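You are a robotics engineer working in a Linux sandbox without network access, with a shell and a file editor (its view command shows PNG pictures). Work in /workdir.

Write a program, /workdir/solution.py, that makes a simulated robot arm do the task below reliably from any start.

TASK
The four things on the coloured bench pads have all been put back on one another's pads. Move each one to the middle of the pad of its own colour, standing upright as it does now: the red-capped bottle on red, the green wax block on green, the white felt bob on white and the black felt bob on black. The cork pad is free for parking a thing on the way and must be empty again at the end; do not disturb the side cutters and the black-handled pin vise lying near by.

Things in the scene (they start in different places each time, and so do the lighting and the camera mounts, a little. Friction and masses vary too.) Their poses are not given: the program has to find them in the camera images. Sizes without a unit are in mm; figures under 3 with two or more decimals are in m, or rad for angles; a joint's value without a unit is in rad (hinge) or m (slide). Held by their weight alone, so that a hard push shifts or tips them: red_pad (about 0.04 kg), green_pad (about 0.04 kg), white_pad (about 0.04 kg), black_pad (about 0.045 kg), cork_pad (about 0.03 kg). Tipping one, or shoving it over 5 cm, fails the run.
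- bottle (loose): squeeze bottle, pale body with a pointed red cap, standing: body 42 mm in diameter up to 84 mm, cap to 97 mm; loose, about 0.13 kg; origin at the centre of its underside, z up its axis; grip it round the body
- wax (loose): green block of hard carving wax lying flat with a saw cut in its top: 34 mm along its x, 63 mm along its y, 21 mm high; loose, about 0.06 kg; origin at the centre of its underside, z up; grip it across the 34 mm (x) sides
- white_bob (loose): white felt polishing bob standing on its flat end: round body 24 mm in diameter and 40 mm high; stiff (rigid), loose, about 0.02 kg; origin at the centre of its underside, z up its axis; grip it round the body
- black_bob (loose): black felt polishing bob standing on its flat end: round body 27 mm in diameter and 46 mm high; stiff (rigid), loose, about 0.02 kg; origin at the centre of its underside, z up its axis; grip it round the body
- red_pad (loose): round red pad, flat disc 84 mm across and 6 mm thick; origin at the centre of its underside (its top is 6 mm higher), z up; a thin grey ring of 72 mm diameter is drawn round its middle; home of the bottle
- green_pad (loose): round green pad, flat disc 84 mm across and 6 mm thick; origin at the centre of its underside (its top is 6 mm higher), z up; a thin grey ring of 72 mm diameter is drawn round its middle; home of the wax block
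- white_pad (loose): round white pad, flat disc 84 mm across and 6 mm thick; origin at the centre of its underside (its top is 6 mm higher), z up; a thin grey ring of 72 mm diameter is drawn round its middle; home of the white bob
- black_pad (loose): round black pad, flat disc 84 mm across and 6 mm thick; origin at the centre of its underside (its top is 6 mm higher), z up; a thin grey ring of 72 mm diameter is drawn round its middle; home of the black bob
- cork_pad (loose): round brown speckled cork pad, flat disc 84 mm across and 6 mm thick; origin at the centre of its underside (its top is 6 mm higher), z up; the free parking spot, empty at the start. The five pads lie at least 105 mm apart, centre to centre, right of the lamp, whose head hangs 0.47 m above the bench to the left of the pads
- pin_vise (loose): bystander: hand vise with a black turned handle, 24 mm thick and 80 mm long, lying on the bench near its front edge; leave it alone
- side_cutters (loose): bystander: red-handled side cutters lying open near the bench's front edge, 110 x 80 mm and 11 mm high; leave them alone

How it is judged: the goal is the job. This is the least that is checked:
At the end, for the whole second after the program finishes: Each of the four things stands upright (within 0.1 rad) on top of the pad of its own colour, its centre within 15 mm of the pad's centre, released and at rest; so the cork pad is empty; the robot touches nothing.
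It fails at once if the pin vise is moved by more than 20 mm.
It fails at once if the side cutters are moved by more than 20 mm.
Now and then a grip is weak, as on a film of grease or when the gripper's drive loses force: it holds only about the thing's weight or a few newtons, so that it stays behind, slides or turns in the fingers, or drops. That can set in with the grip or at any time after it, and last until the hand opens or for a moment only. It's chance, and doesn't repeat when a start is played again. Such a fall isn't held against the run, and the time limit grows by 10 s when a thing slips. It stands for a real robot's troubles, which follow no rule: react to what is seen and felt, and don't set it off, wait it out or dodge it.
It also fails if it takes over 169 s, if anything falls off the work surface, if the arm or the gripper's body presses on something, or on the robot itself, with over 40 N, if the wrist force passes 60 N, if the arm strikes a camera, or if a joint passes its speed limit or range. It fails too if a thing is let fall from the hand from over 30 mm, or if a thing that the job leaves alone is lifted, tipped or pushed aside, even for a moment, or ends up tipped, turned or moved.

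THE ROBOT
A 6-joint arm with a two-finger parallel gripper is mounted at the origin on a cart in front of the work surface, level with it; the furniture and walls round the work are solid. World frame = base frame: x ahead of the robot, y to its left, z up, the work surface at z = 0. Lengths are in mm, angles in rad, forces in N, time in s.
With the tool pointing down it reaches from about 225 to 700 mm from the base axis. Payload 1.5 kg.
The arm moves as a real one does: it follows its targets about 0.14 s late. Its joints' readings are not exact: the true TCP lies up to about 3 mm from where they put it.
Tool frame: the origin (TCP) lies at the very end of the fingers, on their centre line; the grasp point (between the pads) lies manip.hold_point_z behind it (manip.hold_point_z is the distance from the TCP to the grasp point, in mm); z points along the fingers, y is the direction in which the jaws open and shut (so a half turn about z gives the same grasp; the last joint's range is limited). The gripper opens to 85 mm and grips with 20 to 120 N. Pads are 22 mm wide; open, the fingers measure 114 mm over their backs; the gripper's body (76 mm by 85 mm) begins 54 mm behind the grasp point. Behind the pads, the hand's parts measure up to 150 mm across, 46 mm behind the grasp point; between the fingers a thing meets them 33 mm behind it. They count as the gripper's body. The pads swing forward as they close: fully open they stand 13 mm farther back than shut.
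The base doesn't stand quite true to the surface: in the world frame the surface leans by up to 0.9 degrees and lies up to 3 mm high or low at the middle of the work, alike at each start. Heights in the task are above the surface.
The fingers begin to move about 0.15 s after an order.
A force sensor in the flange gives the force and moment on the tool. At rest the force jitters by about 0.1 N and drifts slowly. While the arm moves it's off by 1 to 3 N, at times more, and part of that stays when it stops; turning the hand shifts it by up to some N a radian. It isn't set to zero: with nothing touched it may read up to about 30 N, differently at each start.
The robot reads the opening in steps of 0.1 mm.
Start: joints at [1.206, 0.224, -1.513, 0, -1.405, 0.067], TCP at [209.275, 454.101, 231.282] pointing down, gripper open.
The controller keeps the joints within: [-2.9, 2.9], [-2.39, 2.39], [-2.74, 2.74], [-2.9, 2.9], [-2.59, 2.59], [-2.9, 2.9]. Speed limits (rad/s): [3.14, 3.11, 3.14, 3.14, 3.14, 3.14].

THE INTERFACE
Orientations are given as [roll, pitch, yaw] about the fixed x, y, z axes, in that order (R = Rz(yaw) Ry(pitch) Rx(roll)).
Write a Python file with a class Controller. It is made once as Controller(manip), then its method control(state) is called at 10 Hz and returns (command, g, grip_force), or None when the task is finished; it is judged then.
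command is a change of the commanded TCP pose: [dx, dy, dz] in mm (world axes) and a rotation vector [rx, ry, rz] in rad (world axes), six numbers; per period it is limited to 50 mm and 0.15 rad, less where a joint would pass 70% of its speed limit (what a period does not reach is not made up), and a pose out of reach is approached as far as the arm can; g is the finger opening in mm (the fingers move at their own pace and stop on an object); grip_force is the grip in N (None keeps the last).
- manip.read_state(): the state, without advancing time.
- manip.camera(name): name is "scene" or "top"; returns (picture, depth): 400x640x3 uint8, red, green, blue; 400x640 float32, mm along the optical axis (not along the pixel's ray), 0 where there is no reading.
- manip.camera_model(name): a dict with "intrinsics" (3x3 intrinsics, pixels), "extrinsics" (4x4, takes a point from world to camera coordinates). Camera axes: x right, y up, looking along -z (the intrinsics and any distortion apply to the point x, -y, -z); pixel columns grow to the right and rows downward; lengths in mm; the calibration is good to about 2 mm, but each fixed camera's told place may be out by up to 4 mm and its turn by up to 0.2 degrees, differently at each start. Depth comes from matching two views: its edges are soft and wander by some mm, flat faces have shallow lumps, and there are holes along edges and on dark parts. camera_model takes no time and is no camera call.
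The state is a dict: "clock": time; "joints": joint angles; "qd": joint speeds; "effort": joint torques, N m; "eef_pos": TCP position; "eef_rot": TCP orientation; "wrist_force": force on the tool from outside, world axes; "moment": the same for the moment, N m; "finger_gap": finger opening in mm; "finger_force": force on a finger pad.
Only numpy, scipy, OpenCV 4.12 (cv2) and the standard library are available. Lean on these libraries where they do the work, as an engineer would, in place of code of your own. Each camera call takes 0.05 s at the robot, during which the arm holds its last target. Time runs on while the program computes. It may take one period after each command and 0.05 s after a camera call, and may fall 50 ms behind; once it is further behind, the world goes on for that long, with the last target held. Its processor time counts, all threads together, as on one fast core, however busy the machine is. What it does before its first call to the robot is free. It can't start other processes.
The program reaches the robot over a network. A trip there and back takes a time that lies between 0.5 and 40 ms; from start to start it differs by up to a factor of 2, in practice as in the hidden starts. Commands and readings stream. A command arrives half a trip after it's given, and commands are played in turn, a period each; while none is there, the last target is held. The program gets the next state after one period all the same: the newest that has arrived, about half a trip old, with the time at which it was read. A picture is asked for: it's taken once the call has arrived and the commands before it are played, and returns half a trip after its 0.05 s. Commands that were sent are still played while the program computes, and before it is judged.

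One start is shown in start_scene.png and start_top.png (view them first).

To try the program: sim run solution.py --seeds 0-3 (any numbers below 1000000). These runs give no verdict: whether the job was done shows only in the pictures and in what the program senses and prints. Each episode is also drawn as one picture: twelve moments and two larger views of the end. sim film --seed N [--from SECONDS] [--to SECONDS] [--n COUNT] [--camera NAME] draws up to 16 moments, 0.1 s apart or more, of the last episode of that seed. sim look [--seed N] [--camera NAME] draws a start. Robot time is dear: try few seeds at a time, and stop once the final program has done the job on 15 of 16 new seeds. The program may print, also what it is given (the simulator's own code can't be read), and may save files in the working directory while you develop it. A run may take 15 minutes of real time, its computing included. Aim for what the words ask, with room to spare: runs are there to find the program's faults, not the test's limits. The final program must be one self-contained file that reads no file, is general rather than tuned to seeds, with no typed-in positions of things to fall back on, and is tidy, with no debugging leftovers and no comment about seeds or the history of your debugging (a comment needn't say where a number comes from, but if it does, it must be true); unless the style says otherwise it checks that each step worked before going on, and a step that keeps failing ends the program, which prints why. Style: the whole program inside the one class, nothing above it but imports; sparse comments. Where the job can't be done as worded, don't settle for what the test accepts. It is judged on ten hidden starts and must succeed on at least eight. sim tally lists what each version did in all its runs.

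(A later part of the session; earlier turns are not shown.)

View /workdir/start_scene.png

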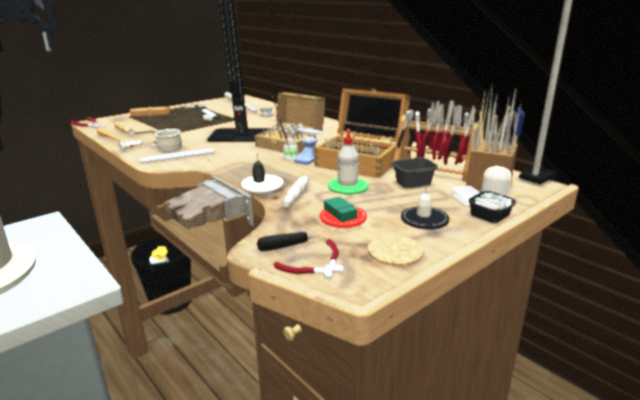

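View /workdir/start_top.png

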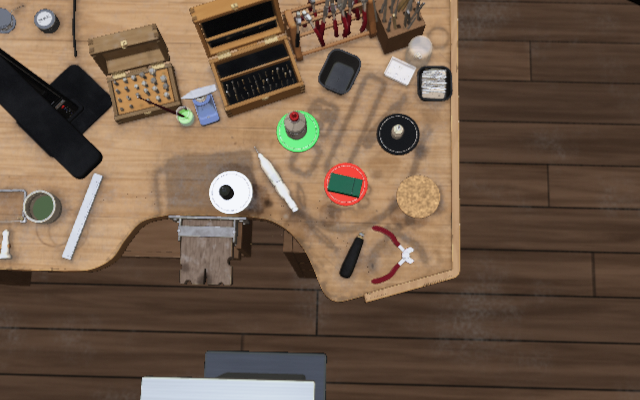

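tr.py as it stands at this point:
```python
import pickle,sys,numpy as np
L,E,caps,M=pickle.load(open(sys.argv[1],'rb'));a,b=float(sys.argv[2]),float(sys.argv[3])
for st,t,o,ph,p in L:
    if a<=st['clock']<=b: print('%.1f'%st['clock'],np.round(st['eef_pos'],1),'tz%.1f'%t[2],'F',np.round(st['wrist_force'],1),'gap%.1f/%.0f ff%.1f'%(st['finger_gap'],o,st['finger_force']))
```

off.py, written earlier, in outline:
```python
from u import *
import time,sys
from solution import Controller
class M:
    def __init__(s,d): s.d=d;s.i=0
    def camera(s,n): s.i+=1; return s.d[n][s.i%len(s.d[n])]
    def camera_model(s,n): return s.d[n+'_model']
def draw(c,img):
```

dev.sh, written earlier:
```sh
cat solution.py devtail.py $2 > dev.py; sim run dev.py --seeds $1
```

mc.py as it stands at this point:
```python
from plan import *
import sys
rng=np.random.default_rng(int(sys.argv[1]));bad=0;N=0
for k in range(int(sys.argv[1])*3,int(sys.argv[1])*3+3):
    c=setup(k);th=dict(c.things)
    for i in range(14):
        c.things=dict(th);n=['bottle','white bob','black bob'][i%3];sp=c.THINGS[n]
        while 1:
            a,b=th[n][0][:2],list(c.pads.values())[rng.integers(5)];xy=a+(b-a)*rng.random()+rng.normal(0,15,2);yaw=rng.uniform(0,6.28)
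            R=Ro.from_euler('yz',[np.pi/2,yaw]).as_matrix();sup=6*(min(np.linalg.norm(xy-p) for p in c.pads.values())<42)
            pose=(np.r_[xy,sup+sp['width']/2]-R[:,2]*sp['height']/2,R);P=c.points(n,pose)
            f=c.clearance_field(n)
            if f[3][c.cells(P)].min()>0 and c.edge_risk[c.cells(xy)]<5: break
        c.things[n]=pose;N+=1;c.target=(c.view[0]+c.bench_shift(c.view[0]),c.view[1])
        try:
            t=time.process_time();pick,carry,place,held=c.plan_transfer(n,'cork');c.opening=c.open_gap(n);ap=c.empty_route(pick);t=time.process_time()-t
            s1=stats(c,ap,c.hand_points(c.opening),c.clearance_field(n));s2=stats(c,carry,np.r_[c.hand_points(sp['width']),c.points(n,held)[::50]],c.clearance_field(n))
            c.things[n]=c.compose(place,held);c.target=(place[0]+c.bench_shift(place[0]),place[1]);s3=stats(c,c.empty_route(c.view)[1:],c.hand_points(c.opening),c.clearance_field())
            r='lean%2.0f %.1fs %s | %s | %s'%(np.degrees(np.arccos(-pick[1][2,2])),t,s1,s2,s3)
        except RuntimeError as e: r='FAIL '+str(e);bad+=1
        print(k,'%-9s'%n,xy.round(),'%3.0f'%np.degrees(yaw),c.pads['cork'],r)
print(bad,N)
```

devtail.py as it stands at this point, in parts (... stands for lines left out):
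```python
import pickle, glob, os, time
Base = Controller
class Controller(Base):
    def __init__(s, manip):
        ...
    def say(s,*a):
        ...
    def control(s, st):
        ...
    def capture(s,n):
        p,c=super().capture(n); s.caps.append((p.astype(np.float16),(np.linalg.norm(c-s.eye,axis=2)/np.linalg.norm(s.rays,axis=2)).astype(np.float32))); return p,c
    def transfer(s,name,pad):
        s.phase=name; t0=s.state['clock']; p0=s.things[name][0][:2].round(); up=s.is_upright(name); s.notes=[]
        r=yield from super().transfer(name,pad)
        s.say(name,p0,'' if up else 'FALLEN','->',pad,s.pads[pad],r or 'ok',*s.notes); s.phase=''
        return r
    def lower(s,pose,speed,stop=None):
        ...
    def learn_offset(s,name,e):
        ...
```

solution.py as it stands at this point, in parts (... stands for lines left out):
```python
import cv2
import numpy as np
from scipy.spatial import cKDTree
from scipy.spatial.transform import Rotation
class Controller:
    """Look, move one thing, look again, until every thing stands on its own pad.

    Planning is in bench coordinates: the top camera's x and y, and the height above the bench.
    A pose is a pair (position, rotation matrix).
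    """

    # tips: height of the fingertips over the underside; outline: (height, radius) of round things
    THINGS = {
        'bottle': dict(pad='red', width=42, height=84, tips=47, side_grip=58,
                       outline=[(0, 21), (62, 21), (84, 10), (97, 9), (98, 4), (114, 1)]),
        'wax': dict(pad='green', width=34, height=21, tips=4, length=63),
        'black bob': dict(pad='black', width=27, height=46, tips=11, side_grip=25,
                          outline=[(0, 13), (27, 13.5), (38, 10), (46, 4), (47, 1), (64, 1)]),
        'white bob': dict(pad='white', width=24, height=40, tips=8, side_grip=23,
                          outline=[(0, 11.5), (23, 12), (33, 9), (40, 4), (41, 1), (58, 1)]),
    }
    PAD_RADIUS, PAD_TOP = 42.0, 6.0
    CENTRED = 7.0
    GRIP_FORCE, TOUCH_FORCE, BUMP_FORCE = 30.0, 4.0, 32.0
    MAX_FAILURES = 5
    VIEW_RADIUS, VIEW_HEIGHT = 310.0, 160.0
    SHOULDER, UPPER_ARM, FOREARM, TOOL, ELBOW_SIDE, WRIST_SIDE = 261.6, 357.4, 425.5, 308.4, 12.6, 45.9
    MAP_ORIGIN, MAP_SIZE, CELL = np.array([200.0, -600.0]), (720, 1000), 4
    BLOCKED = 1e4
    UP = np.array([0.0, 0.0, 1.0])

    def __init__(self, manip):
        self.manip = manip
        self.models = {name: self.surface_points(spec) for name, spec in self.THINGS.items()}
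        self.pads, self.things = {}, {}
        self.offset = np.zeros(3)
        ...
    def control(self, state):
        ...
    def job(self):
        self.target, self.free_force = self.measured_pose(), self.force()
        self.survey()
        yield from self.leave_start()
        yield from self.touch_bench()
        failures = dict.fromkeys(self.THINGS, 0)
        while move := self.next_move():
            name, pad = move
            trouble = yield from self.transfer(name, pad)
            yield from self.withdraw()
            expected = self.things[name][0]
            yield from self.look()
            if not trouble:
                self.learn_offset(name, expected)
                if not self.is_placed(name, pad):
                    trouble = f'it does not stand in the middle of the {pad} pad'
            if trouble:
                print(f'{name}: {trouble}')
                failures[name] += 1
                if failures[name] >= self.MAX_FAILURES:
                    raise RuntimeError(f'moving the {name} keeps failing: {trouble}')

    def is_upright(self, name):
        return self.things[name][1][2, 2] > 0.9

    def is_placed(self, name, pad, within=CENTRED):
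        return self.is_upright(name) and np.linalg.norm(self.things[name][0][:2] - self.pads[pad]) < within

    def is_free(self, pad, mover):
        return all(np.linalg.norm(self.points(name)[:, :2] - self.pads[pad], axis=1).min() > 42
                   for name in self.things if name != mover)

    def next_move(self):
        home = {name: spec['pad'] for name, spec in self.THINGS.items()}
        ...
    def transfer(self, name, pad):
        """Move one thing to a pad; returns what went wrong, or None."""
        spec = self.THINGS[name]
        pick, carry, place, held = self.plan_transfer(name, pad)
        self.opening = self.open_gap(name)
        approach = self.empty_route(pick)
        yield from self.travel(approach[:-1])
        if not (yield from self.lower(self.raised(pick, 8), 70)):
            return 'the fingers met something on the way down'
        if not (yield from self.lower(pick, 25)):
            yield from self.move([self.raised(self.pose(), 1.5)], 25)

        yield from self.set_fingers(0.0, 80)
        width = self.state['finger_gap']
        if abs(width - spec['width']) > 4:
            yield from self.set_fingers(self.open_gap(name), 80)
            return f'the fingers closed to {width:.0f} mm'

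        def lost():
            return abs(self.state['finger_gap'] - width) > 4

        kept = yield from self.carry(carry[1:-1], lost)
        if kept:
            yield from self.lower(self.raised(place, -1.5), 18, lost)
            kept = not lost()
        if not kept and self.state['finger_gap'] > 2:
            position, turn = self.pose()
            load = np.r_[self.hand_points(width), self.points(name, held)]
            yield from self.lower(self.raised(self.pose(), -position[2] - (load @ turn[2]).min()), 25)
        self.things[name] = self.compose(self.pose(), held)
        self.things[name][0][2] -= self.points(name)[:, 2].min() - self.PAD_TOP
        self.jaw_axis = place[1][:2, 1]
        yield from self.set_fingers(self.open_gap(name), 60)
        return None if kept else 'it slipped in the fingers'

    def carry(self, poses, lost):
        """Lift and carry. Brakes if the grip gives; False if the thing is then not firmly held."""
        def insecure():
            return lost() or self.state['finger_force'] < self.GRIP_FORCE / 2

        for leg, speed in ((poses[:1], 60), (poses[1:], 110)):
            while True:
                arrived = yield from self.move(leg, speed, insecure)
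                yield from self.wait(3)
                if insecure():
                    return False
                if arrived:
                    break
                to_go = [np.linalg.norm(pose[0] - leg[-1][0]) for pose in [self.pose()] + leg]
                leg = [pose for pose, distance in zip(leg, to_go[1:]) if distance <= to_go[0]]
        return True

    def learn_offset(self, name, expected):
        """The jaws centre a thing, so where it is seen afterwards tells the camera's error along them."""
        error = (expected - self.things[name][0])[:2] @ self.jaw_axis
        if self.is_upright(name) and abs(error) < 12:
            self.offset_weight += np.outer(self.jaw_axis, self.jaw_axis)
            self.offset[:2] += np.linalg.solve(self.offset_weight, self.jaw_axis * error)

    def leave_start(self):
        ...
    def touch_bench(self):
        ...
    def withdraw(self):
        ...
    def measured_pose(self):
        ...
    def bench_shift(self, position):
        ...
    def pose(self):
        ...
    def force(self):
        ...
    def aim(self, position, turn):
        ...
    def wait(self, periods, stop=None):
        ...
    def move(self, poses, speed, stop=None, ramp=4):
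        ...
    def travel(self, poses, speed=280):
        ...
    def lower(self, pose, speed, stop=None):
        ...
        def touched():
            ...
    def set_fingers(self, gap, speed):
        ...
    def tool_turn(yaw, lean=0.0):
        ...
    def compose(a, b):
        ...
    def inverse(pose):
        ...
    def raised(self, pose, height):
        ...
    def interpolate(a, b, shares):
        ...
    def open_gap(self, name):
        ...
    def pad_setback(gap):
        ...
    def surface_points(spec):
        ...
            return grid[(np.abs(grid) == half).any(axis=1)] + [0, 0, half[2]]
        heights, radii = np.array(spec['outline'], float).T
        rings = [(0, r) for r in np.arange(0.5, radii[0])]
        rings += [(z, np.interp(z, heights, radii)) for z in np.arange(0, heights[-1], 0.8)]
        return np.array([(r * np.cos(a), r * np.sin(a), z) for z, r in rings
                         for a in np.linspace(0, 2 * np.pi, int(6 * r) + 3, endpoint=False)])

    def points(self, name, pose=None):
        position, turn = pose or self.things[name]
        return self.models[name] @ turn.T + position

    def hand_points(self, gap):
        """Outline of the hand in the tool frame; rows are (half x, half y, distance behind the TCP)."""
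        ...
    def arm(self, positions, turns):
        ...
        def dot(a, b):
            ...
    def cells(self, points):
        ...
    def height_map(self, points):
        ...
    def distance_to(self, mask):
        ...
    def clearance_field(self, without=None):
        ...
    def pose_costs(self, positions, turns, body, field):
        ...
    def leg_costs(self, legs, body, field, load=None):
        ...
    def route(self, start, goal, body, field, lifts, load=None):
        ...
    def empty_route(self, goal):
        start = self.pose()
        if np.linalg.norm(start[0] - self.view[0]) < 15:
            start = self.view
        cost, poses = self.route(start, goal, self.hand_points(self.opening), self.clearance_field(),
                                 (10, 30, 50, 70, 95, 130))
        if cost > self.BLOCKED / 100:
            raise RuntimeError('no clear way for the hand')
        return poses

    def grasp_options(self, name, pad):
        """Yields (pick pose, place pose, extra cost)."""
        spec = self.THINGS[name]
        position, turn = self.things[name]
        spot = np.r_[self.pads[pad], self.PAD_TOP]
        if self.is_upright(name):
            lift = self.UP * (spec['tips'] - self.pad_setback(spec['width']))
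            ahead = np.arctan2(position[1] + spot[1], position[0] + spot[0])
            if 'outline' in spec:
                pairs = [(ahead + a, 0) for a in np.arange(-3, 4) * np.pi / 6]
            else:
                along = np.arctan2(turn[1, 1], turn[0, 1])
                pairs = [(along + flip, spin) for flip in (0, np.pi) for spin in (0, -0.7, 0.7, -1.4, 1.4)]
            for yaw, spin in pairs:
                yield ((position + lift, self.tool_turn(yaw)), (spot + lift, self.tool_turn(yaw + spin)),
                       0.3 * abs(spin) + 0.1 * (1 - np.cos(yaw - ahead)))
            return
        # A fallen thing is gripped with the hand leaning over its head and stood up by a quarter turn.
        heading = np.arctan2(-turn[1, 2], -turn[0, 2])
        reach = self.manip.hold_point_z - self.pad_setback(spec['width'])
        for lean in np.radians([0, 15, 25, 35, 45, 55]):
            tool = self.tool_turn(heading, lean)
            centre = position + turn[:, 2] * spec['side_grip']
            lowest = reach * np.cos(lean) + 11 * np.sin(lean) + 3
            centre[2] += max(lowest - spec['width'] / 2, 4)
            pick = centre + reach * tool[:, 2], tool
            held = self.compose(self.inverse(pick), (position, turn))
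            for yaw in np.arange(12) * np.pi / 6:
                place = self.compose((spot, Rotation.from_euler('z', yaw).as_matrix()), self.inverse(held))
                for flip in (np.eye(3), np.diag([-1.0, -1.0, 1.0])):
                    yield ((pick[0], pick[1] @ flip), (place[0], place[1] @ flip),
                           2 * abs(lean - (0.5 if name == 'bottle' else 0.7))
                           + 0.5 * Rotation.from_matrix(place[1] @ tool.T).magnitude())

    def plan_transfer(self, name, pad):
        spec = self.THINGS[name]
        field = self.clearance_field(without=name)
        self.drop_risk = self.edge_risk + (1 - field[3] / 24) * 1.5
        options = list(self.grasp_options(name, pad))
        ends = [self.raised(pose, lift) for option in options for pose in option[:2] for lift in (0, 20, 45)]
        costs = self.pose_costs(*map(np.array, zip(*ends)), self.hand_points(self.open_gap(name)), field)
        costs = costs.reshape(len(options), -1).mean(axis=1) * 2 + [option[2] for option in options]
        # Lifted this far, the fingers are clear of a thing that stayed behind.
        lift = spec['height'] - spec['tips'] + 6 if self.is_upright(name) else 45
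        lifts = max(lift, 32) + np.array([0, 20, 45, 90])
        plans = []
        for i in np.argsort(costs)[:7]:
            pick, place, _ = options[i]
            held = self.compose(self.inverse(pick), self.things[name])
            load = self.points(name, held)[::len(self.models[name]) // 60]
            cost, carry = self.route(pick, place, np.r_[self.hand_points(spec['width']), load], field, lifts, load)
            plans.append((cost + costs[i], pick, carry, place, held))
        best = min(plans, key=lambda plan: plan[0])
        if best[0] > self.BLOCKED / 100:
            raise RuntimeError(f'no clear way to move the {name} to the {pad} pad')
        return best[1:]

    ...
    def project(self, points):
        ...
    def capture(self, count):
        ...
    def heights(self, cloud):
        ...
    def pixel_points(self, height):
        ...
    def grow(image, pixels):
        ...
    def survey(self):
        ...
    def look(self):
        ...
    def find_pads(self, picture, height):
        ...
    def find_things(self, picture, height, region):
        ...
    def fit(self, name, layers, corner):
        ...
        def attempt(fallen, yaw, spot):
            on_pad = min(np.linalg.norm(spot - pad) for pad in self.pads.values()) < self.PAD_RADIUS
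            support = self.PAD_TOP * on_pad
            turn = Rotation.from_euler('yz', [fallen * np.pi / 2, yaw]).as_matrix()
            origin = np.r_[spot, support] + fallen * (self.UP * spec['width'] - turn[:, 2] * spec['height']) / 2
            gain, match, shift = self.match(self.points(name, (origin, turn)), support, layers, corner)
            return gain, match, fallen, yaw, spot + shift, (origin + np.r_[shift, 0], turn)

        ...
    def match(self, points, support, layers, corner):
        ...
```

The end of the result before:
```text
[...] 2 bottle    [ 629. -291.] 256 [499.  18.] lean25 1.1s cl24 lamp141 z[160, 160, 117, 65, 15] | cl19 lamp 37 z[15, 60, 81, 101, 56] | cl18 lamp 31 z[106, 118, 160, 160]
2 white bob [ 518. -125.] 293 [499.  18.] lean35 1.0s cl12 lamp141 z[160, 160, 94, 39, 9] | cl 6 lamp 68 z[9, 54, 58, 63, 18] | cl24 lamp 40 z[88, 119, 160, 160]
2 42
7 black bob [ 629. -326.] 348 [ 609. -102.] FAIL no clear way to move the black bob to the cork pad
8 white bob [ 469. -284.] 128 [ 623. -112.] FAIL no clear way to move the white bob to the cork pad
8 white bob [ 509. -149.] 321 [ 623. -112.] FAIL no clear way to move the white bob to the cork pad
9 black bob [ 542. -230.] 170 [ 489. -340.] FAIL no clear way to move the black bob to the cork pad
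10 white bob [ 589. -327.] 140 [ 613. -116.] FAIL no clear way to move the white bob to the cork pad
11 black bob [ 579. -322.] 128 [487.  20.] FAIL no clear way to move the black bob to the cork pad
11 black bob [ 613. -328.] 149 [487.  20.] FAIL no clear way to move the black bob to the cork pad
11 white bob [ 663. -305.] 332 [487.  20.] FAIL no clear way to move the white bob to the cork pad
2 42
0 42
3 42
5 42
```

```bash
cd /workdir; python3 - <<'E'
s=open('solution.py').read()
a=s.index("        # A fallen thing is gripped");b=s.index("    def plan_transfer")
s=s[:a]+'''        # A fallen thing is gripped with the hand leaning over its head and stood up by a quarter turn.
        # Where that cannot be done, it is first laid on the pad with its head to one side.
        heading = np.arctan2(-turn[1, 2], -turn[0, 2])
        reach = self.manip.hold_point_z - self.pad_setback(spec['width'])
        standing = [(spot, Rotation.from_euler('z', yaw).as_matrix()) for yaw in np.arange(12) * np.pi / 6]
        lying = [self.fallen_pose(name, spot, np.arctan2(spot[1], spot[0]) + side) for side in (-1.9, 1.9)]
        for lean in np.radians([0, 15, 25, 35, 45, 55]):
            tool = self.tool_turn(heading, lean)
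            centre = position + turn[:, 2] * spec['side_grip']
            centre[2] += max(reach * np.cos(lean) + 11 * np.sin(lean) + 3 - spec['width'] / 2, 4)
            pick = centre + reach * tool[:, 2], tool
            hand = self.compose(self.inverse((position, turn)), pick)
            for goal, extra in [(pose, 0) for pose in standing] + [(pose, 15) for pose in lying if lean == 0]:
                place = self.compose(goal, hand)
                extra += 2 * abs(lean - spec['lean']) + 0.5 * Rotation.from_matrix(place[1] @ tool.T).magnitude()
                for flip in (np.eye(3), np.diag([-1.0, -1.0, 1.0])):
                    yield (pick[0], pick[1] @ flip), (place[0], place[1] @ flip), extra

'''+s[b:]
s=s.replace("tips=47, side_grip=58,","tips=47, side_grip=58, lean=0.5,").replace("side_grip=25,","side_grip=25, lean=0.7,").replace("side_grip=23,","side_grip=23, lean=0.7,")
s=s.replace("""    # tips: height of the fingertips over the underside; outline: (height, radius) of round things
""","""    # tips: height of the fingertips over the underside; outline: (height, radius) of a round thing;
    # side_grip, lean: where along its axis it is gripped when it has fallen over, and the hand's best lean
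""")
s=s.replace("""        ends = [self.raised(pose, lift) for option in options for pose in option[:2] for lift in (0, 20, 45)]
        costs = self.pose_costs(*map(np.array, zip(*ends)), self.hand_points(self.open_gap(name)), field)
""","""        checks = []
        for pick, place, _ in options:
            checks += [self.raised(pose, lift) for pose in (pick, place) for lift in (0, 20, 45)]
            checks += [self.raised(pose, 60) for pose in zip(*self.interpolate(pick, place, np.linspace(0, 1, 9)[1:-1]))]
        costs = self.pose_costs(*map(np.array, zip(*checks)), self.hand_points(self.open_gap(name)), field)
""").replace("""        costs = costs.reshape(len(options), -1).mean(axis=1) * 2 + [option[2] for option in options]
""","""        ends, between = np.split(costs.reshape(len(options), -1), [6], axis=1)
        costs = 2 * ends.mean(axis=1) + 20 * (between >= self.BLOCKED).any(axis=1) + [o[2] for o in options]
""")
s=s.replace("""        for i in np.argsort(costs)[:7]:
            pick, place, _ = options[i]
""","""        for i in np.argsort(costs)[:20]:
            if plans and costs[i] > min(plan[0] for plan in plans) - 0.5:
                break
            pick, place, _ = options[i]
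""")
s=s.replace("""    def points(self, name, pose=None):""","""    def fallen_pose(self, name, spot, heading):
        spec = self.THINGS[name]
        turn = Rotation.from_euler('yz', [np.pi / 2, heading]).as_matrix()
        return spot + (self.UP * spec['width'] - turn[:, 2] * spec['height']) / 2, turn

    def points(self, name, pose=None):""")
s=s.replace("""            support = self.PAD_TOP * on_pad
            turn = Rotation.from_euler('yz', [fallen * np.pi / 2, yaw]).as_matrix()
            origin = np.r_[spot, support] + fallen * (self.UP * spec['width'] - turn[:, 2] * spec['height']) / 2
            gain, match, shift = self.match(self.points(name, (origin, turn)), support, layers, corner)
""","""            base = np.r_[spot, self.PAD_TOP * on_pad]
            origin, turn = (self.fallen_pose(name, base, yaw) if fallen
                            else (base, Rotation.from_euler('z', yaw).as_matrix()))
            gain, match, shift = self.match(self.points(name, (origin, turn)), base[2], layers, corner)
""")
open('solution.py','w').write(s)
s=open('mc.py').read()
s=s.replace("r='lean%2.0f","r=('' if c.is_upright(n) else 'RELAY ')+'lean%2.0f");open('mc.py','w').write(s)
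E
for i in 0 1 2 3; do OMP_NUM_THREADS=1 python3 mc.py $i > mc$i.txt 2>&1 & done; wait; grep -h -e FAIL -e Err -e RELAY -e 'cl [0-3]' mc?.txt; tail -qn1 mc?.txt; grep -oh ' [0-9.]*s ' mc?.txt | sort -n | tail -3
cat > knock.py <<'E'


Logged = Controller
class Controller(Logged):
    """Test rig: pushes things over before the job starts."""
    def touch_bench(s):
        yield from super().touch_bench()
        rng=np.random.default_rng(int(s.plane[2]*1e4)%9999)
        for name in ('white bob','black bob','bottle'):
            if name not in WHICH: continue
            p=s.things[name][0]; sp=s.THINGS[name]; best=None
            f=s.clearance_field(name)
            for a in rng.uniform(0,6.28,40):
                d=np.array([np.cos(a),np.sin(a),0]); L=sp['height']+45
                pts=p+np.outer(np.linspace(-45,L,20),d)
                sc=min(f[3][s.cells(pts)].min(),20)-8*s.edge_risk[s.cells(pts[5:])].max()
                if best is None or sc>best[0]: best=sc,a,d
            _,a,d=best; ah=np.arctan2(p[1],p[0]); yaw=a+np.pi/2; yaw=ah+(yaw-ah+np.pi/2)%np.pi-np.pi/2
            R=s.tool_turn(yaw); s.opening=0.
            z=sp['height']-5; st=p-d*(sp['width']/2+24)+s.UP*z
            yield from s.wait(5)
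            yield from s.travel(s.empty_route((st,R)))
            yield from s.move([(st+d*(10+sp['height']*.62),R)],KV)
            yield from s.wait(5)
            s.things[name]=s.fallen_pose(name,p+d*(sp['height']/2+sp['width']/2),a)
            s.say('pushed',name,'towards %.0f'%np.degrees(a))
            yield from s.move([s.raised(s.pose(),25)],100)
        yield from s.withdraw(); yield from s.look()
        for n in s.things: s.say(n,s.things[n][0].round(),'up' if s.is_upright(n) else 'head %.0f'%(np.degrees(np.arctan2(*s.things[n][1][1::-1,2]))%360))
KV=150
WHICH=('white bob','black bob','bottle')
E
time sh dev.sh 2,8 knock.py
```

```text
0 bottle    [638. -89.]  83 [ 500. -344.] lean25 2.5s cl 0 lamp 23 z[160, 160, 117, 85, 15] | cl 7 lamp 36 z[15, 60, 81, 101, 56] | cl24 lamp141 z[151, 158, 160, 160]
1 white bob [ 635. -295.] 327 [ 607. -113.] RELAY lean 0 0.5s cl24 lamp137 z[160, 160, 94, 39, 9] | cl24 lamp127 z[9, 54, 54, 54, 9] | cl24 lamp 92 z[59, 114, 160, 160]
1 white bob [ 612. -335.] 351 [ 607. -113.] RELAY lean 0 0.5s cl24 lamp142 z[160, 160, 94, 39, 9] | cl24 lamp127 z[9, 54, 54, 54, 9] | cl24 lamp 92 z[59, 114, 160, 160]
2 black bob [ 567. -176.] 300 [499.  18.] lean45 2.3s cl 0 lamp141 z[160, 160, 135, 105, 10] | cl 9 lamp 28 z[10, 55, 59, 63, 18] | cl23 lamp 41 z[88, 119, 160, 160]
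3 black bob [575. -64.] 246 [ 625. -289.] lean25 1.7s cl 0 lamp118 z[160, 160, 133, 102, 7] | cl 0 lamp 98 z[7, 72, 60, 68, 23] | cl18 lamp 73 z[118, 161, 160, 160]
  r=('' if c.is_upright(n) else 'RELAY ')+'lean%2.0f %.1fs %s | %s | %s'%(np.degrees(np.arccos(-pick[1][2,2])),t,s1,s2,s3)
6 bottle    [ 577. -105.] 216 [500.  18.] lean25 2.0s cl 0 lamp125 z[160, 160, 114, 79, 9] | cl 9 lamp 27 z[9, 54, 78, 101, 56] | cl15 lamp 28 z[126, 138, 160, 160]
6 bottle    [ 633. -103.] 321 [500.  18.] lean25 2.4s cl 0 lamp136 z[160, 160, 117, 85, 15] | cl10 lamp 45 z[15, 60, 81, 101, 56] | cl15 lamp 58 z[106, 138, 160, 160]
7 black bob [ 629. -326.] 348 [ 609. -102.] RELAY lean 0 0.4s cl18 lamp135 z[160, 160, 114, 39, 9] | cl24 lamp112 z[9, 54, 54, 54, 8] | cl16 lamp 82 z[39, 94, 160, 160]
8 white bob [ 469. -284.] 128 [ 623. -112.] RELAY lean 0 0.4s cl 0 lamp141 z[160, 160, 151, 133, 3] | cl 0 lamp119 z[3, 68, 51, 54, 9] | cl20 lamp 84 z[39, 114, 160, 160]
8 white bob [ 509. -149.] 321 [ 623. -112.] FAIL no clear way to move the white bob to the cork pad
8 white bob [ 556. -104.]  16 [ 623. -112.] lean15 0.6s cl 0 lamp 74 z[160, 160, 152, 135, 5] | cl 0 lamp104 z[5, 50, 60, 69, 24] | cl13 lamp142 z[94, 162, 160, 160]
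10 white bob [ 589. -327.] 140 [ 613. -116.] FAIL no clear way to move the white bob to the cork pad
11 black bob [ 579. -322.] 128 [487.  20.] lean25 2.6s cl 0 lamp135 z[160, 160, 153, 137, 7] | cl11 lamp 68 z[7, 52, 60, 68, 23] | cl15 lamp 24 z[53, 101, 160, 160]
11 black bob [ 478. -256.] 292 [487.  20.] lean15 0.9s cl 0 lamp138 z[160, 160, 152, 75, 5] | cl 4 lamp119 z[5, 95, 81, 71, 26] | cl18 lamp 52 z[76, 143, 160, 160]
11 black bob [ 613. -328.] 149 [487.  20.] FAIL no clear way to move the black bob to the cork pad
11 white bob [ 663. -305.] 332 [487.  20.] RELAY lean 0 0.6s cl19 lamp119 z[160, 160, 134, 39, 9] | cl20 lamp 49 z[9, 54, 54, 54, 9] | cl22 lamp 48 z[39, 94, 160, 160]
0 42
0 42
1 42
2 42
 3.0s 
 3.0s 
 3.1s 
seed 2: ran (105.04 s, 3.28 s of it while the program computed)
  peaks (forces smoothed over 0.04 s; joint_speed as a share of its limit): {'wrist_N': 17.17, 'joint_speed': 0.38}
  printed:
    13.1 pushed white bob towards 95
    17.2 pushed black bob towards 300
    21.4 pushed bottle towards 102
    24.7 bottle [ 625. -234.   21.] head 93
    24.7 wax [ 520. -208.    6.] up
    24.7 black bob [ 630. -117.    6.] up
    24.7 white bob [ 505. -311.   12.] head 93
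    35.8 wax [ 520. -208.]  -> green [ 633. -296.] ok touch+1.5/11N
          seen-expected [0.6 1.3] jaw [-0.8 -0.6] off [-0.8 -0.6  0.7]
    52.2 white bob [ 505. -311.] FALLEN -> white [ 520. -206.] ok touch+3.5/11N
          seen-expected [  2.  -13.8] jaw [ 1. -0.] off [-2.   0.3  0.7]
    white bob: it does not stand in the middle of the white pad
    71.3 black bob [ 629. -116.]  -> black [ 503. -341.] ok touch+1.5/12N
          seen-expected [-2.3 -0.9] jaw [-0.9  0.4] off [-1.4 -0.6  0.7]
    87.3 bottle [ 627. -235.] FALLEN -> red [ 621. -104.] ok touch+1.7/10N
          seen-expected [2.  4.4] jaw [-1.  0.] off [-1.9 -0.6  0.7]
    100.8 white bob [ 522. -220.]  -> white [ 520. -206.] ok touch+1.2/12N
          seen-expected [-0.4 -0.1] jaw [-0.4 -0.9] off [-1.9 -0.4  0.7]
    Done: all four things stand on their own pads.
    103.3 END offset [-1.9 -0.4  0.7] errs {'bottle': [2.5, 4.1], 'wax': [0.5, 1.6], 'black bob': [-2.7, -0.8], 'white bob': [-0.4, -0.1]}
    logs/1799221810286_1579.pkl
seed 8: ran (118.42 s, 4.11 s of it while the program computed)
  peaks (forces smoothed over 0.04 s; joint_speed as a share of its limit): {'wrist_N': 26.33, 'joint_speed': 0.37}
  printed:
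    11.6 pushed white bob towards 74
    16.1 pushed black bob towards 48
    19.8 pushed bottle towards 20
    22.7 bottle [ 543. -197.   21.] head 22
    22.7 wax [ 622. -309.    6.] up
    22.7 black bob [ 495. -339.    6.] up
    22.7 white bob [497.  38.   6.] up
    37.3 bottle [ 543. -197.] FALLEN -> cork [ 622. -114.] ok touch+1.7/5N
          seen-expected [-6.5 -4.9] jaw [-0.5  0.9] off [-0.4  0.7  3.6]
    bottle: it does not stand in the middle of the cork pad
    53.1 black bob [ 495. -339.]  -> black [ 512. -213.] ok touch+2.2/12N
          seen-expected [-4.7 -0.2] jaw [-0.5 -0.9] off [1.1 1.9 3.6]
    68.9 bottle [ 616. -120.]  -> red [ 485. -346.] ok touch+2.1/11N
          seen-expected [-1.7 -0.3] jaw [-0.4 -0.9] off [1.4 2.2 3.6]
    83.5 wax [ 622. -309.]  -> cork [ 622. -111.] ok touch+2.3/13N
          seen-expected [1.4 0.1] jaw [ 0.6 -0.8] off [1.1 2.4 3.6]
    99.7 white bob [497.  38.]  -> white [ 624. -309.] ok touch+7.1/16N
          seen-expected [ 0.9 -1.2] jaw [-0.2 -1. ] off [1.2 2.6 3.6]
    114.2 wax [ 624. -111.]  -> green [497.  28.] ok touch+2.7/20N
          seen-expected [0.6 0.4] jaw [ 0.6 -0.8] off [1.2 2.6 3.6]
    Done: all four things stand on their own pads.
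    116.7 END offset [1.2 2.6 3.6] errs {'bottle': [-2.4, 0.8], 'wax': [0.6, 0.4], 'black bob': [-3.5, 0.3], 'white bob': [-0.4, -1.6]}
    logs/1799221842171_1578.pkl
seed 2 drawn, picture: /workdir/pics/film_23_2.png
seed 8 drawn, picture: /workdir/pics/film_23_8.png
2 run

real	5m45.966s
user	0m0.076s
sys	0m0.034s
```

```bash
cd /workdir; sim film --seed 2 --from 40 --to 55 --n 16; python3 tr.py logs/1799221810286_1579.pkl 41 53 | awk 'NR<30||NR>85'; grep -A3 -B1 Warn mc?.txt; grep -A25 -B3 'ntimeW' mc1.txt | head
```

View /workdir/pics/film_23_2.png

```text
picture: /workdir/pics/part_0_2.png
41.0 [ 380.2 -185.1  106.4] tz93.1 F [-1.  -2.3 -7.2] gap56.0/56 ff0.0
41.1 [ 390.3 -194.8  100.4] tz87.7 F [-1.  -2.5 -8.9] gap56.0/56 ff0.0
41.2 [ 400.3 -204.4   94.7] tz82.4 F [-2.  -3.6 -6.4] gap56.0/56 ff0.0
41.3 [ 410.3 -214.    89.2] tz77.1 F [-0.9 -2.5 -8. ] gap56.0/56 ff0.0
41.4 [ 420.4 -223.7   83.8] tz71.8 F [-2.1 -2.5 -9.1] gap56.0/56 ff0.0
41.5 [ 430.6 -233.1   78.5] tz66.4 F [-0.1 -3.3 -8.7] gap56.0/56 ff0.0
41.6 [ 441.1 -241.8   73.2] tz61.1 F [ 1.  -2.3 -8.7] gap56.0/56 ff0.0
41.7 [ 452.  -250.1   68. ] tz55.8 F [-0.9 -0.6 -8. ] gap56.0/56 ff0.0
41.8 [ 462.4 -259.2   62.7] tz50.5 F [ -0.9  -0.9 -10.3] gap56.0/56 ff0.0
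41.9 [ 472.6 -268.7   57.4] tz46.5 F [ 0.6 -0.1 -8. ] gap56.0/56 ff0.0
42.0 [ 482.3 -277.9   52.2] tz43.9 F [-0.9 -0.7 -7.9] gap56.0/56 ff0.0
42.1 [ 490.3 -285.5   47.6] tz42.6 F [-0.4 -0.4 -8.8] gap56.0/56 ff0.0
42.2 [ 496.1 -291.    44.3] tz42.6 F [ 0.5 -0.3 -8.6] gap56.0/56 ff0.0
42.3 [ 500.4 -295.    42.7] tz42.6 F [ 0.1 -1.  -8.6] gap56.0/56 ff0.0
42.4 [ 502.2 -297.2   42.3] tz42.6 F [ 0.3 -0.7 -9. ] gap56.0/56 ff0.0
42.5 [ 502.8 -298.1   42.4] tz39.8 F [ 0.4 -0.5 -8.5] gap56.0/56 ff0.0
42.6 [ 503.2 -298.7   42.3] tz34.3 F [-0.1 -0.7 -8.7] gap56.0/56 ff0.0
42.7 [ 503.6 -299.    40.4] tz28.8 F [-0.7 -0.4 -8.6] gap56.0/56 ff0.0
42.8 [ 504.3 -299.2   36.3] tz23.3 F [ 0.1 -0.8 -8.6] gap56.0/56 ff0.0
42.9 [ 504.8 -299.4   31.1] tz20.6 F [ 0.3 -0.7 -8.5] gap56.0/56 ff0.0
43.0 [ 505.3 -299.6   26.1] tz20.6 F [ 0.4 -1.3 -9. ] gap56.0/56 ff0.0
43.1 [ 505.6 -299.6   22.8] tz20.6 F [-0.1 -0.5 -8.4] gap56.0/56 ff0.0
43.2 [ 504.8 -299.5   21.3] tz19.6 F [ 0.2 -0.4 -9. ] gap56.0/56 ff0.0
43.3 [ 504.3 -299.3   20.8] tz17.6 F [-0.  -0.8 -8.8] gap56.0/56 ff0.0
43.4 [ 504.2 -299.2   20.1] tz15.6 F [ 0.7  0.1 -8.6] gap56.0/56 ff0.0
43.5 [ 504.  -299.1   18.2] tz13.6 F [-0.2 -0.2 -7.9] gap56.0/56 ff0.0
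43.6 [ 503.7 -298.9   15.9] tz12.6 F [ 0.1 -0.4 -8.4] gap56.0/56 ff0.0
43.7 [ 503.4 -299.2   13.9] tz12.6 F [-0.1 -0.1 -7.9] gap56.0/56 ff0.0
43.8 [ 503.3 -299.2   12.6] tz12.6 F [ 0.3 -0.  -8.2] gap56.0/56 ff0.0
49.5 [ 519.3 -203.6   50.1] tz46.0 F [ 0.4 -2.2 -9.4] gap22.2/0 ff29.4
49.6 [ 519.2 -203.6   48.2] tz44.3 F [ 0.2 -1.7 -9.1] gap22.2/0 ff29.4
49.7 [ 519.1 -203.7   46.4] tz42.5 F [ 0.7 -1.6 -9.4] gap22.2/0 ff29.4
49.8 [ 519.1 -203.8   44.5] tz40.7 F [ 0.1 -1.6 -9.3] gap22.2/0 ff29.4
49.9 [ 519.1 -203.8   42.7] tz38.9 F [ 0.3 -1.8 -9.3] gap22.2/0 ff29.4
50.0 [ 519.1 -203.8   40.9] tz37.1 F [-0.1 -2.5 -9.1] gap22.2/0 ff29.4
50.1 [ 519.1 -203.8   39.1] tz35.3 F [-0.  -2.1 -9.4] gap22.2/0 ff29.4
50.2 [ 519.  -203.8   37.3] tz33.5 F [ 0.5 -2.4 -9.1] gap22.2/0 ff29.4
50.3 [ 519.  -203.9   35.5] tz31.7 F [-0.1 -1.8 -8.8] gap22.2/0 ff29.4
50.4 [ 519.  -203.9   33.7] tz29.9 F [-0.3 -1.8 -8.9] gap22.2/0 ff29.4
50.5 [ 519.  -203.9   31.9] tz28.2 F [ 0.3 -2.  -9.1] gap22.2/0 ff29.4
50.6 [ 519.  -203.9   30.2] tz26.4 F [-0.4 -2.2 -9.2] gap22.2/0 ff29.4
50.7 [ 519.  -203.9   28.4] tz24.6 F [ 0.6 -2.2 -9.6] gap22.2/0 ff29.4
50.8 [ 519.  -203.9   26.6] tz22.8 F [-0.2 -2.  -9.6] gap22.2/0 ff29.4
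50.9 [ 519.  -203.9   24.8] tz21.0 F [ 0.  -1.9 -9. ] gap22.2/0 ff29.4
51.0 [ 519.  -203.9   23.6] tz23.6 F [-0.8 -2.7 -2.1] gap22.2/0 ff29.6
51.1 [ 519.2 -204.    23.2] tz23.6 F [-2.4 -2.5  1.4] gap22.2/0 ff29.8
51.2 [ 519.2 -204.    23.2] tz23.6 F [-2.4 -2.4  1. ] gap22.2/0 ff29.8
51.3 [ 519.2 -204.    23.2] tz23.6 F [-2.2 -2.5  1.1] gap22.2/28 ff29.8
51.4 [ 519.2 -204.    23.2] tz23.6 F [-2.4 -2.7  1. ] gap22.2/34 ff29.8
51.5 [ 519.3 -204.1   22.8] tz23.6 F [-0.6 -1.4 -9.8] gap27.4/40 ff0.0
51.6 [ 519.4 -204.2   22.7] tz23.6 F [-0.1 -1.7 -9.1] gap33.5/46 ff0.0
51.7 [ 519.4 -204.2   22.8] tz23.6 F [-0.  -2.1 -8.9] gap39.5/52 ff0.0
51.8 [ 519.4 -204.2   22.7] tz23.6 F [-0.2 -1.7 -9. ] gap45.5/56 ff0.0
51.9 [ 519.4 -204.2   22.7] tz23.6 F [-0.3 -1.7 -9. ] gap51.5/56 ff0.0
52.0 [ 519.4 -204.2   22.7] tz23.6 F [-0.1 -1.9 -8.9] gap55.8/56 ff0.0
52.1 [ 519.4 -204.2   22.7] tz23.6 F [-0.  -1.7 -8.8] gap56.0/56 ff0.0
52.2 [ 519.4 -204.2   22.7] tz26.5 F [-0.2 -1.5 -9. ] gap56.0/56 ff0.0
52.3 [ 519.4 -204.2   22.7] tz32.3 F [-0.2 -1.8 -9.2] gap56.0/56 ff0.0
52.4 [ 519.4 -204.3   23.8] tz41.1 F [ -0.4  -2.  -10. ] gap56.0/56 ff0.0
52.5 [ 519.9 -204.7   28.2] tz52.7 F [ 0.3 -2.1 -9.8] gap56.0/56 ff0.0
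52.6 [ 519.2 -204.7   37. ] tz64.4 F [-0.6 -2.3 -9.1] gap56.0/56 ff0.0
52.7 [ 518.7 -204.9   48. ] tz76.1 F [-1.5 -2.7 -9.7] gap56.0/56 ff0.0
52.8 [ 519.1 -204.5   60.3] tz84.8 F [-0.5 -2.8 -9.1] gap56.0/56 ff0.0
52.9 [ 519.2 -204.2   72. ] tz90.7 F [ 0.5 -2.3 -9.3] gap56.0/56 ff0.0
mc2.txt:/workdir/mc.py:19: RuntimeWarning: invalid value encountered in arccos
mc2.txt-  r=('' if c.is_upright(n) else 'RELAY ')+'lean%2.0f %.1fs %s | %s | %s'%(np.degrees(np.arccos(-pick[1][2,2])),t,s1,s2,s3)
mc2.txt-ik err [6.43559747e-05 3.00253518e-04 4.78952783e-04 1.68923681e-05
mc2.txt- 1.78699264e-04 8.31741718e-05]
```

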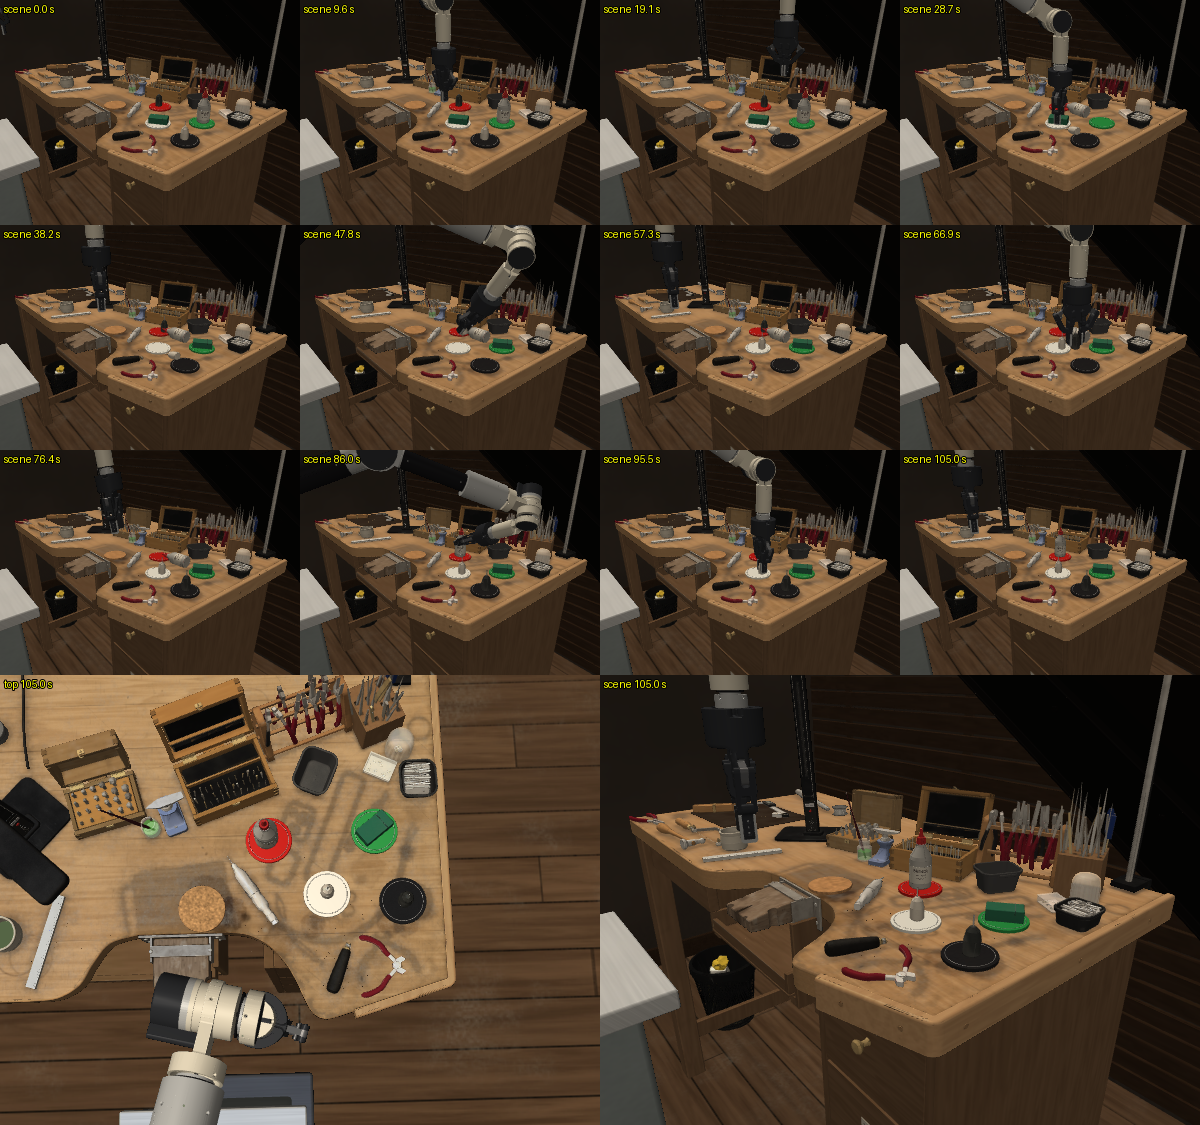

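```bash
cd /workdir; python3 - <<'E'
s=open('solution.py').read()
def rep(a,b):
    global s
    assert s.count(a)==1,a
    s=s.replace(a,b)
rep("""        while move := self.next_move():
            name, pad = move
            trouble = yield from self.transfer(name, pad)
""","""        while self.misplaced():
            name, pad, plan = self.next_move()
            trouble = yield from self.transfer(name, *plan)
""")
a=s.index("    def is_free(");b=s.index("        self.opening = self.open_gap(name)\n        approach")
s=s[:a]+'''    def misplaced(self):
        names = [name for name in self.MOVE_ORDER if not self.is_placed(name, self.THINGS[name]['pad'])]
        return sorted(names, key=lambda name: any(self.is_placed(name, pad, 25) for pad in self.pads))

    def covers(self, name, pad):
        return np.linalg.norm(self.points(name)[:, :2] - self.pads[pad], axis=1).min() < self.PAD_RADIUS

    def next_move(self):
        """Take a thing home if its pad is free, else park one that is in the way: (thing, pad, plan)."""
        homes = {name: self.THINGS[name]['pad'] for name in self.misplaced()}
        moves = list(homes.items())
        moves += [(name, 'cork') for name in homes
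                  if any(self.covers(name, pad) for other, pad in homes.items() if other != name)]
        choices = []
        for name, pad in moves:
            if not any(self.covers(other, pad) for other in self.things if other != name):
                cost, *plan = self.plan_transfer(name, pad)
                choices.append((cost, name, pad, plan))
                if cost < self.TIGHT:
                    break
        cost, *move = min(choices, key=lambda choice: choice[0], default=[np.inf])
        if cost > self.TOO_TIGHT:
            raise RuntimeError('no clear way to move the ' + ' or the '.join(homes))
        return move

    def transfer(self, name, pick, way, place, held):
        """Pick a thing up and set it down; returns what went wrong, or None."""
        spec = self.THINGS[name]
'''+s[b:]
rep("""        kept = yield from self.carry(carry[1:-1], lost)
        if kept:
            yield from self.lower(self.raised(place, -1.5), 18, lost)
""","""        kept = yield from self.carry(*way[1:-1], lost)
        if kept:
            if (yield from self.lower(self.raised(place, -1), 18, lost)) and not self.is_weak():
                yield from self.lower(self.raised(place, -18), 8, lambda: lost() or self.is_weak())
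""")
a=s.index("    def carry(");b=s.index("    def learn_offset")
s=s[:a]+'''    def is_weak(self):
        return self.state['finger_force'] < self.GRIP_FORCE / 2

    def carry(self, start, via, end, lost):
        """Lift and carry. Brakes if the grip gives; False if the thing is then not firmly held."""
        def insecure():
            return lost() or self.is_weak()

        for leg, speed in (([start], 60), ([via, end], 110)):
            arrived = False
            while not arrived:
                arrived = yield from self.move(leg, speed, insecure)
                yield from self.wait(3)
                if insecure():
                    return False
                if (self.pose()[0] - via[0])[:2] @ (end[0] - start[0])[:2] > 0:
                    leg = leg[-1:]
        return True

'''+s[b:]
rep("    BLOCKED = 1e4\n","    TIGHT, TOO_TIGHT, BLOCKED = 25, 100, 1e4\n")
rep("    PAD_RADIUS, PAD_TOP","    MOVE_ORDER = ('wax', 'black bob', 'white bob', 'bottle')\n    PAD_RADIUS, PAD_TOP")
rep("""        if cost > self.BLOCKED / 100:
            raise RuntimeError('no clear way for the hand')""","""        if cost > self.TOO_TIGHT and goal is not self.view:
            raise RuntimeError('no clear way for the hand')""")
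rep("""        best = min(plans, key=lambda plan: plan[0])
        if best[0] > self.BLOCKED / 100:
            raise RuntimeError(f'no clear way to move the {name} to the {pad} pad')
        return best[1:]
""","""        return min(plans, key=lambda plan: plan[0])
""")
rep("""    def plan_transfer(self, name, pad):
""","""    def plan_transfer(self, name, pad):
        \"\"\"The cheapest (cost, pick pose, way, place pose, the thing's pose in the hand).\"\"\"
""")
rep("cost, carry = self.route(","cost, way = self.route(")
rep("pick, carry, place, held))","pick, way, place, held))")
rep("""            for yaw, spin in pairs:
                yield ((position + lift, self.tool_turn(yaw)), (spot + lift, self.tool_turn(yaw + spin)),
                       0.3 * abs(spin) + 0.1 * (1 - np.cos(yaw - ahead)))
""","""            # Off the pads it may rest on or against clutter, which a higher grip avoids.
            for higher in (0,) if position[2] > 0 else (0, 9, 18):
                grip = lift + self.UP * higher
                for yaw, spin in pairs:
                    yield ((position + grip, self.tool_turn(yaw)), (spot + grip, self.tool_turn(yaw + spin)),
                           higher + 0.3 * abs(spin) + 0.1 * (1 - np.cos(yaw - ahead)))
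""")
open('solution.py','w').write(s)
s=open('devtail.py').read()
s=s.replace("def transfer(s,name,pad):","def next_move(s):\n        m=super().next_move(); s.pad=m[1]; return m\n    def transfer(s,name,*plan):\n        pad=s.pad").replace("super().transfer(name,pad)","super().transfer(name,*plan)")
s=s.replace("        s.say(name,p0,","        w=[l[0]['clock'] for l in s.L if l[0]['clock']>t0 and l[2]==0 and 15<l[0]['finger_gap']<s.THINGS[name]['width']+1 and l[0]['finger_force']<15]\n        if len(w)>1: s.notes.append('WEAK %.1f-%.1f n=%d'%(w[0],w[-1],len(w)))\n        s.say(name,p0,")
open('devtail.py','w').write(s)
E
cat > spoof.py <<'E'


Logged = Controller
class Controller(Logged):
    """Test rig: fakes a collapse of the finger force during some carries."""
    n=0; trig=None; done=()
    def carry(s,a,v,b,lost):
        s.n+=1; s.trig=None; s.fired=0
        crossing=max(a[0][1],b[0][1])>-30 and min(a[0][1],b[0][1])<-150
        if crossing and s.phase not in s.done and len(s.done)<2:
            s.done+=(s.phase,); sg=np.sign(b[0][1]-a[0][1])
            def trig():
                p=s.pose()[0]+(b[0]-a[0])/np.linalg.norm(b[0]-a[0])*0
                return s.clutter[s.cells(p)]>12
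            s.trig=trig; s.dur=99
        elif s.n==3:
            s.trig=lambda: np.linalg.norm((s.pose()[0]-a[0])[:2])>40; s.dur=2
        r=yield from super().carry(a,v,b,lost)
        s.trig=None
        return r
    def control(s,st):
        if s.trig and (s.fired or s.trig()):
            s.fired+=1
            if s.fired==1: s.say('spoof',s.dur,s.pose()[0].round())
            if s.fired<=s.dur: st=dict(st,finger_force=1.)
        return super().control(st)
E
cat > marg.py <<'E'
from off import *
import glob
class M2:
    hold_point_z=18.7
    def __init__(s,caps,m): s.c=caps;s.m=m;s.k=0
    def camera(s,n): return s.c[s.k][0].astype(np.float32),np.nan_to_num(s.c[s.k][1])
    def camera_model(s,n): return s.m
omt=cv2.matchTemplate;sc=[]
def mt(a,b,m):
    r=omt(a,b,m)
    if b.shape==(105,105) and a.shape[0]>300:
        i,j=np.unravel_index(r.argmax(),r.shape);q=r.copy();q[max(i-45,0):i+45,max(j-45,0):j+45]=-1;sc.append('%.2f/%.2f'%(r.max(),q.max()))
    return r
cv2.matchTemplate=mt
for f in sorted(glob.glob('logs/*.pkl'))[int(sys.argv[1]):]:
    L,E,caps,m=pickle.load(open(f,'rb'));mm=M2(caps,m);c=Controller(mm);sc.clear();ms={}
    of=c.fit
    def fit(n,*a): r=of(n,*a);ms.setdefault(n,[]).append(r[0]);return r
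    c.fit=fit;c.survey()
    for mm.k in range(1,len(caps)): list(c.look())
    print(sc,{n:'%.2f-%.2f'%(min(v),max(v)) for n,v in ms.items()})
E
(OMP_NUM_THREADS=1 python3 marg.py 0 > marg.txt 2>&1 &) ; time sh dev.sh 6,9,10 spoof.py | grep -v seen-exp; cat marg.txt
```

```text
seed 6: ran (121.3 s, 8.23 s of it while the program computed)
  peaks (forces smoothed over 0.04 s; joint_speed as a share of its limit): {'wrist_N': 26.17, 'joint_speed': 0.32}
  printed:
    16.3 spoof 99 [ 472. -114.   55.]
    19.3 wax [ 483. -353.]  -> cork [500.  18.] it slipped in the fingers touch+22.9/27N WEAK 16.4-16.7 n=4
    wax: it slipped in the fingers
    35.5 bottle [ 620. -106.]  -> red [ 482. -351.] ok touch+1.3/8N
    53.4 black bob [ 620. -291.]  -> cork [501.  18.] ok touch+1.8/13N
    67.7 white bob [ 517. -215.]  -> white [ 622. -290.] ok touch+1.7/7N
    84.7 black bob [501.  18.]  -> black [ 524. -217.] ok touch+1.3/8N
    93.0 wax [ 463. -131.]  -> green [ 626. -107.] the fingers closed to 21 mm
    wax: the fingers closed to 21 mm
    101.2 wax [ 463. -131.]  -> green [ 626. -107.] the fingers closed to 21 mm
    wax: the fingers closed to 21 mm
    109.2 wax [ 463. -131.]  -> green [ 626. -107.] the fingers closed to 21 mm
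    wax: the fingers closed to 21 mm
    117.2 wax [ 463. -131.]  -> green [ 626. -107.] the fingers closed to 21 mm
    wax: the fingers closed to 21 mm
    Stopped: moving the wax keeps failing: the fingers closed to 21 mm
    119.5 END offset [0.5 0.6 4.5] errs {'bottle': [0.5, 0.0], 'wax': [-162.4, -24.0], 'black bob': [-1.0, -1.5], 'white bob': [0.2, -1.3]}
    logs/1799222281259_1678.pkl
seed 9: ran (114.93 s, 5.02 s of it while the program computed)
  peaks (forces smoothed over 0.04 s; joint_speed as a share of its limit): {'wrist_N': 33.17, 'joint_speed': 0.38}
  printed:
    15.1 wax [510.  18.]  -> cork [ 490. -340.] it slipped in the fingers touch+4.9/34N WEAK 13.2-13.8 n=7
    wax: it slipped in the fingers
    31.5 wax [511.  20.]  -> cork [ 490. -341.] ok touch+1.2/10N
    43.0 spoof 99 [545. -70.  94.]
    45.9 bottle [ 628. -290.]  -> red [512.  17.] it slipped in the fingers touch+23.1/23N WEAK 43.1-43.4 n=4
    bottle: it slipped in the fingers
    60.4 black bob [ 508. -214.]  -> black [ 625. -293.] ok touch+1.6/7N
    79.0 bottle [ 520. -120.] FALLEN -> red [512.  17.] ok touch+2.5/8N
    95.6 white bob [626. -93.]  -> white [ 515. -211.] ok touch+1.2/9N
    110.2 wax [ 489. -340.]  -> green [ 628. -101.] ok touch+2.1/12N
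    Done: all four things stand on their own pads.
    113.0 END offset [-2.  -0.1  1.1] errs {'bottle': [-0.3, -1.3], 'wax': [2.2, 0.2], 'black bob': [2.7, 0.3], 'white bob': [0.0, 0.9]}
    logs/1799222241352_1681.pkl
seed 10: ran (117.88 s, 5.37 s of it while the program computed)
  peaks (forces smoothed over 0.04 s; joint_speed as a share of its limit): {'wrist_N': 18.6, 'joint_speed': 0.38}
  printed:
    19.6 wax [ 514. -201.]  -> cork [ 614. -115.] ok touch+1.6/11N
    35.1 bottle [ 627. -287.]  -> red [ 519. -199.] ok touch+5.0/20N
    44.0 spoof 2 [ 618. -162.   41.]
    49.1 wax [ 613. -115.]  -> green [ 632. -293.] ok touch+7.5/12N WEAK 44.1-47.0 n=3
    64.9 black bob [506.  11.]  -> cork [ 614. -116.] ok touch+2.1/9N
    76.6 spoof 99 [ 479. -105.   52.]
    79.3 white bob [ 479. -337.]  -> white [510.  16.] it slipped in the fingers touch+22.2/16N WEAK 76.7-77.0 n=4
    white bob: it slipped in the fingers
    96.6 white bob [ 466. -109.] FALLEN -> white [510.  16.] ok touch+18.1/6N
    113.5 black bob [ 614. -116.]  -> black [ 483. -338.] ok touch+2.0/10N
    Done: all four things stand on their own pads.
    116.2 END offset [ 0.3 -0.9  1.3] errs {'bottle': [0.8, 1.4], 'wax': [-1.0, -0.2], 'black bob': [-3.2, 4.0], 'white bob': [0.7, -1.5]}
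    logs/1799222253592_1679.pkl
seed 6 drawn, picture: /workdir/pics/film_26_6.png
seed 9 drawn, picture: /workdir/pics/film_26_9.png
seed 10 drawn, picture: /workdir/pics/film_26_10.png
3 run
['0.92/0.16', '0.84/0.13', '0.76/0.18', '0.93/0.39', '0.49/0.18'] {'bottle': '0.80-0.93', 'wax': '0.78-1.04', 'black bob': '0.84-0.95', 'white bob': '0.86-1.03'}
['0.92/0.17', '0.94/0.11', '0.81/0.25', '0.70/0.47', '0.46/0.20'] {'bottle': '0.84-0.97', 'wax': '0.79-0.91', 'black bob': '0.73-0.92', 'white bob': '0.68-0.98'}
['0.91/0.16', '0.74/0.17', '0.80/0.17', '0.90/0.48', '0.55/0.23'] {'bottle': '0.62-0.62', 'wax': '0.93-0.93', 'black bob': '0.85-0.85', 'white bob': '0.94-0.94'}
['0.76/0.17', '0.87/0.10', '0.94/0.17', '0.92/0.38', '0.40/0.17'] {'bottle': '0.80-0.92', 'wax': '0.82-0.90', 'black bob': '0.63-0.88', 'white bob': '0.79-0.98'}
['0.74/0.16', '0.82/0.17', '0.93/0.17', '0.73/0.42', '0.47/0.20'] {'bottle': '0.80-0.90', 'wax': '0.77-1.09', 'black bob': '0.55-0.95', 'white bob': '0.66-0.79'}
['0.73/0.16', '0.85/0.17', '0.92/0.17', '0.88/0.39', '0.53/0.18'] {'bottle': '0.79-0.91', 'wax': '0.80-1.00', 'black bob': '0.61-0.90', 'white bob': '0.75-1.03'}
['0.88/0.16', '0.93/0.18', '0.78/0.17', '0.77/0.46', '0.47/0.19'] {'bottle': '0.79-0.97', 'wax': '0.93-1.08', 'black bob': '0.77-0.91', 'white bob': '0.87-1.02'}
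['0.70/0.18', '0.79/0.19', '0.93/0.19', '0.89/0.39', '0.45/0.24'] {'bottle': '0.79-0.88', 'wax': '0.61-0.98', 'black bob': '0.48-0.78', 'white bob': '0.37-0.90'}
['0.91/0.16', '0.74/0.17', '0.80/0.17', '0.90/0.48', '0.55/0.23'] {'bottle': '0.62-0.80', 'wax': '0.65-0.96', 'black bob': '0.46-1.06', 'white bob': '0.88-1.21'}
['0.88/0.16', '0.92/0.17', '0.78/0.17', '0.82/0.47', '0.44/0.17'] {'bottle': '0.83-1.09', 'wax': '0.66-0.89', 'black bob': '0.77-0.89', 'white bob': '0.62-0.76'}

real	6m0.142s
user	0m0.092s
sys	0m0.044s
```

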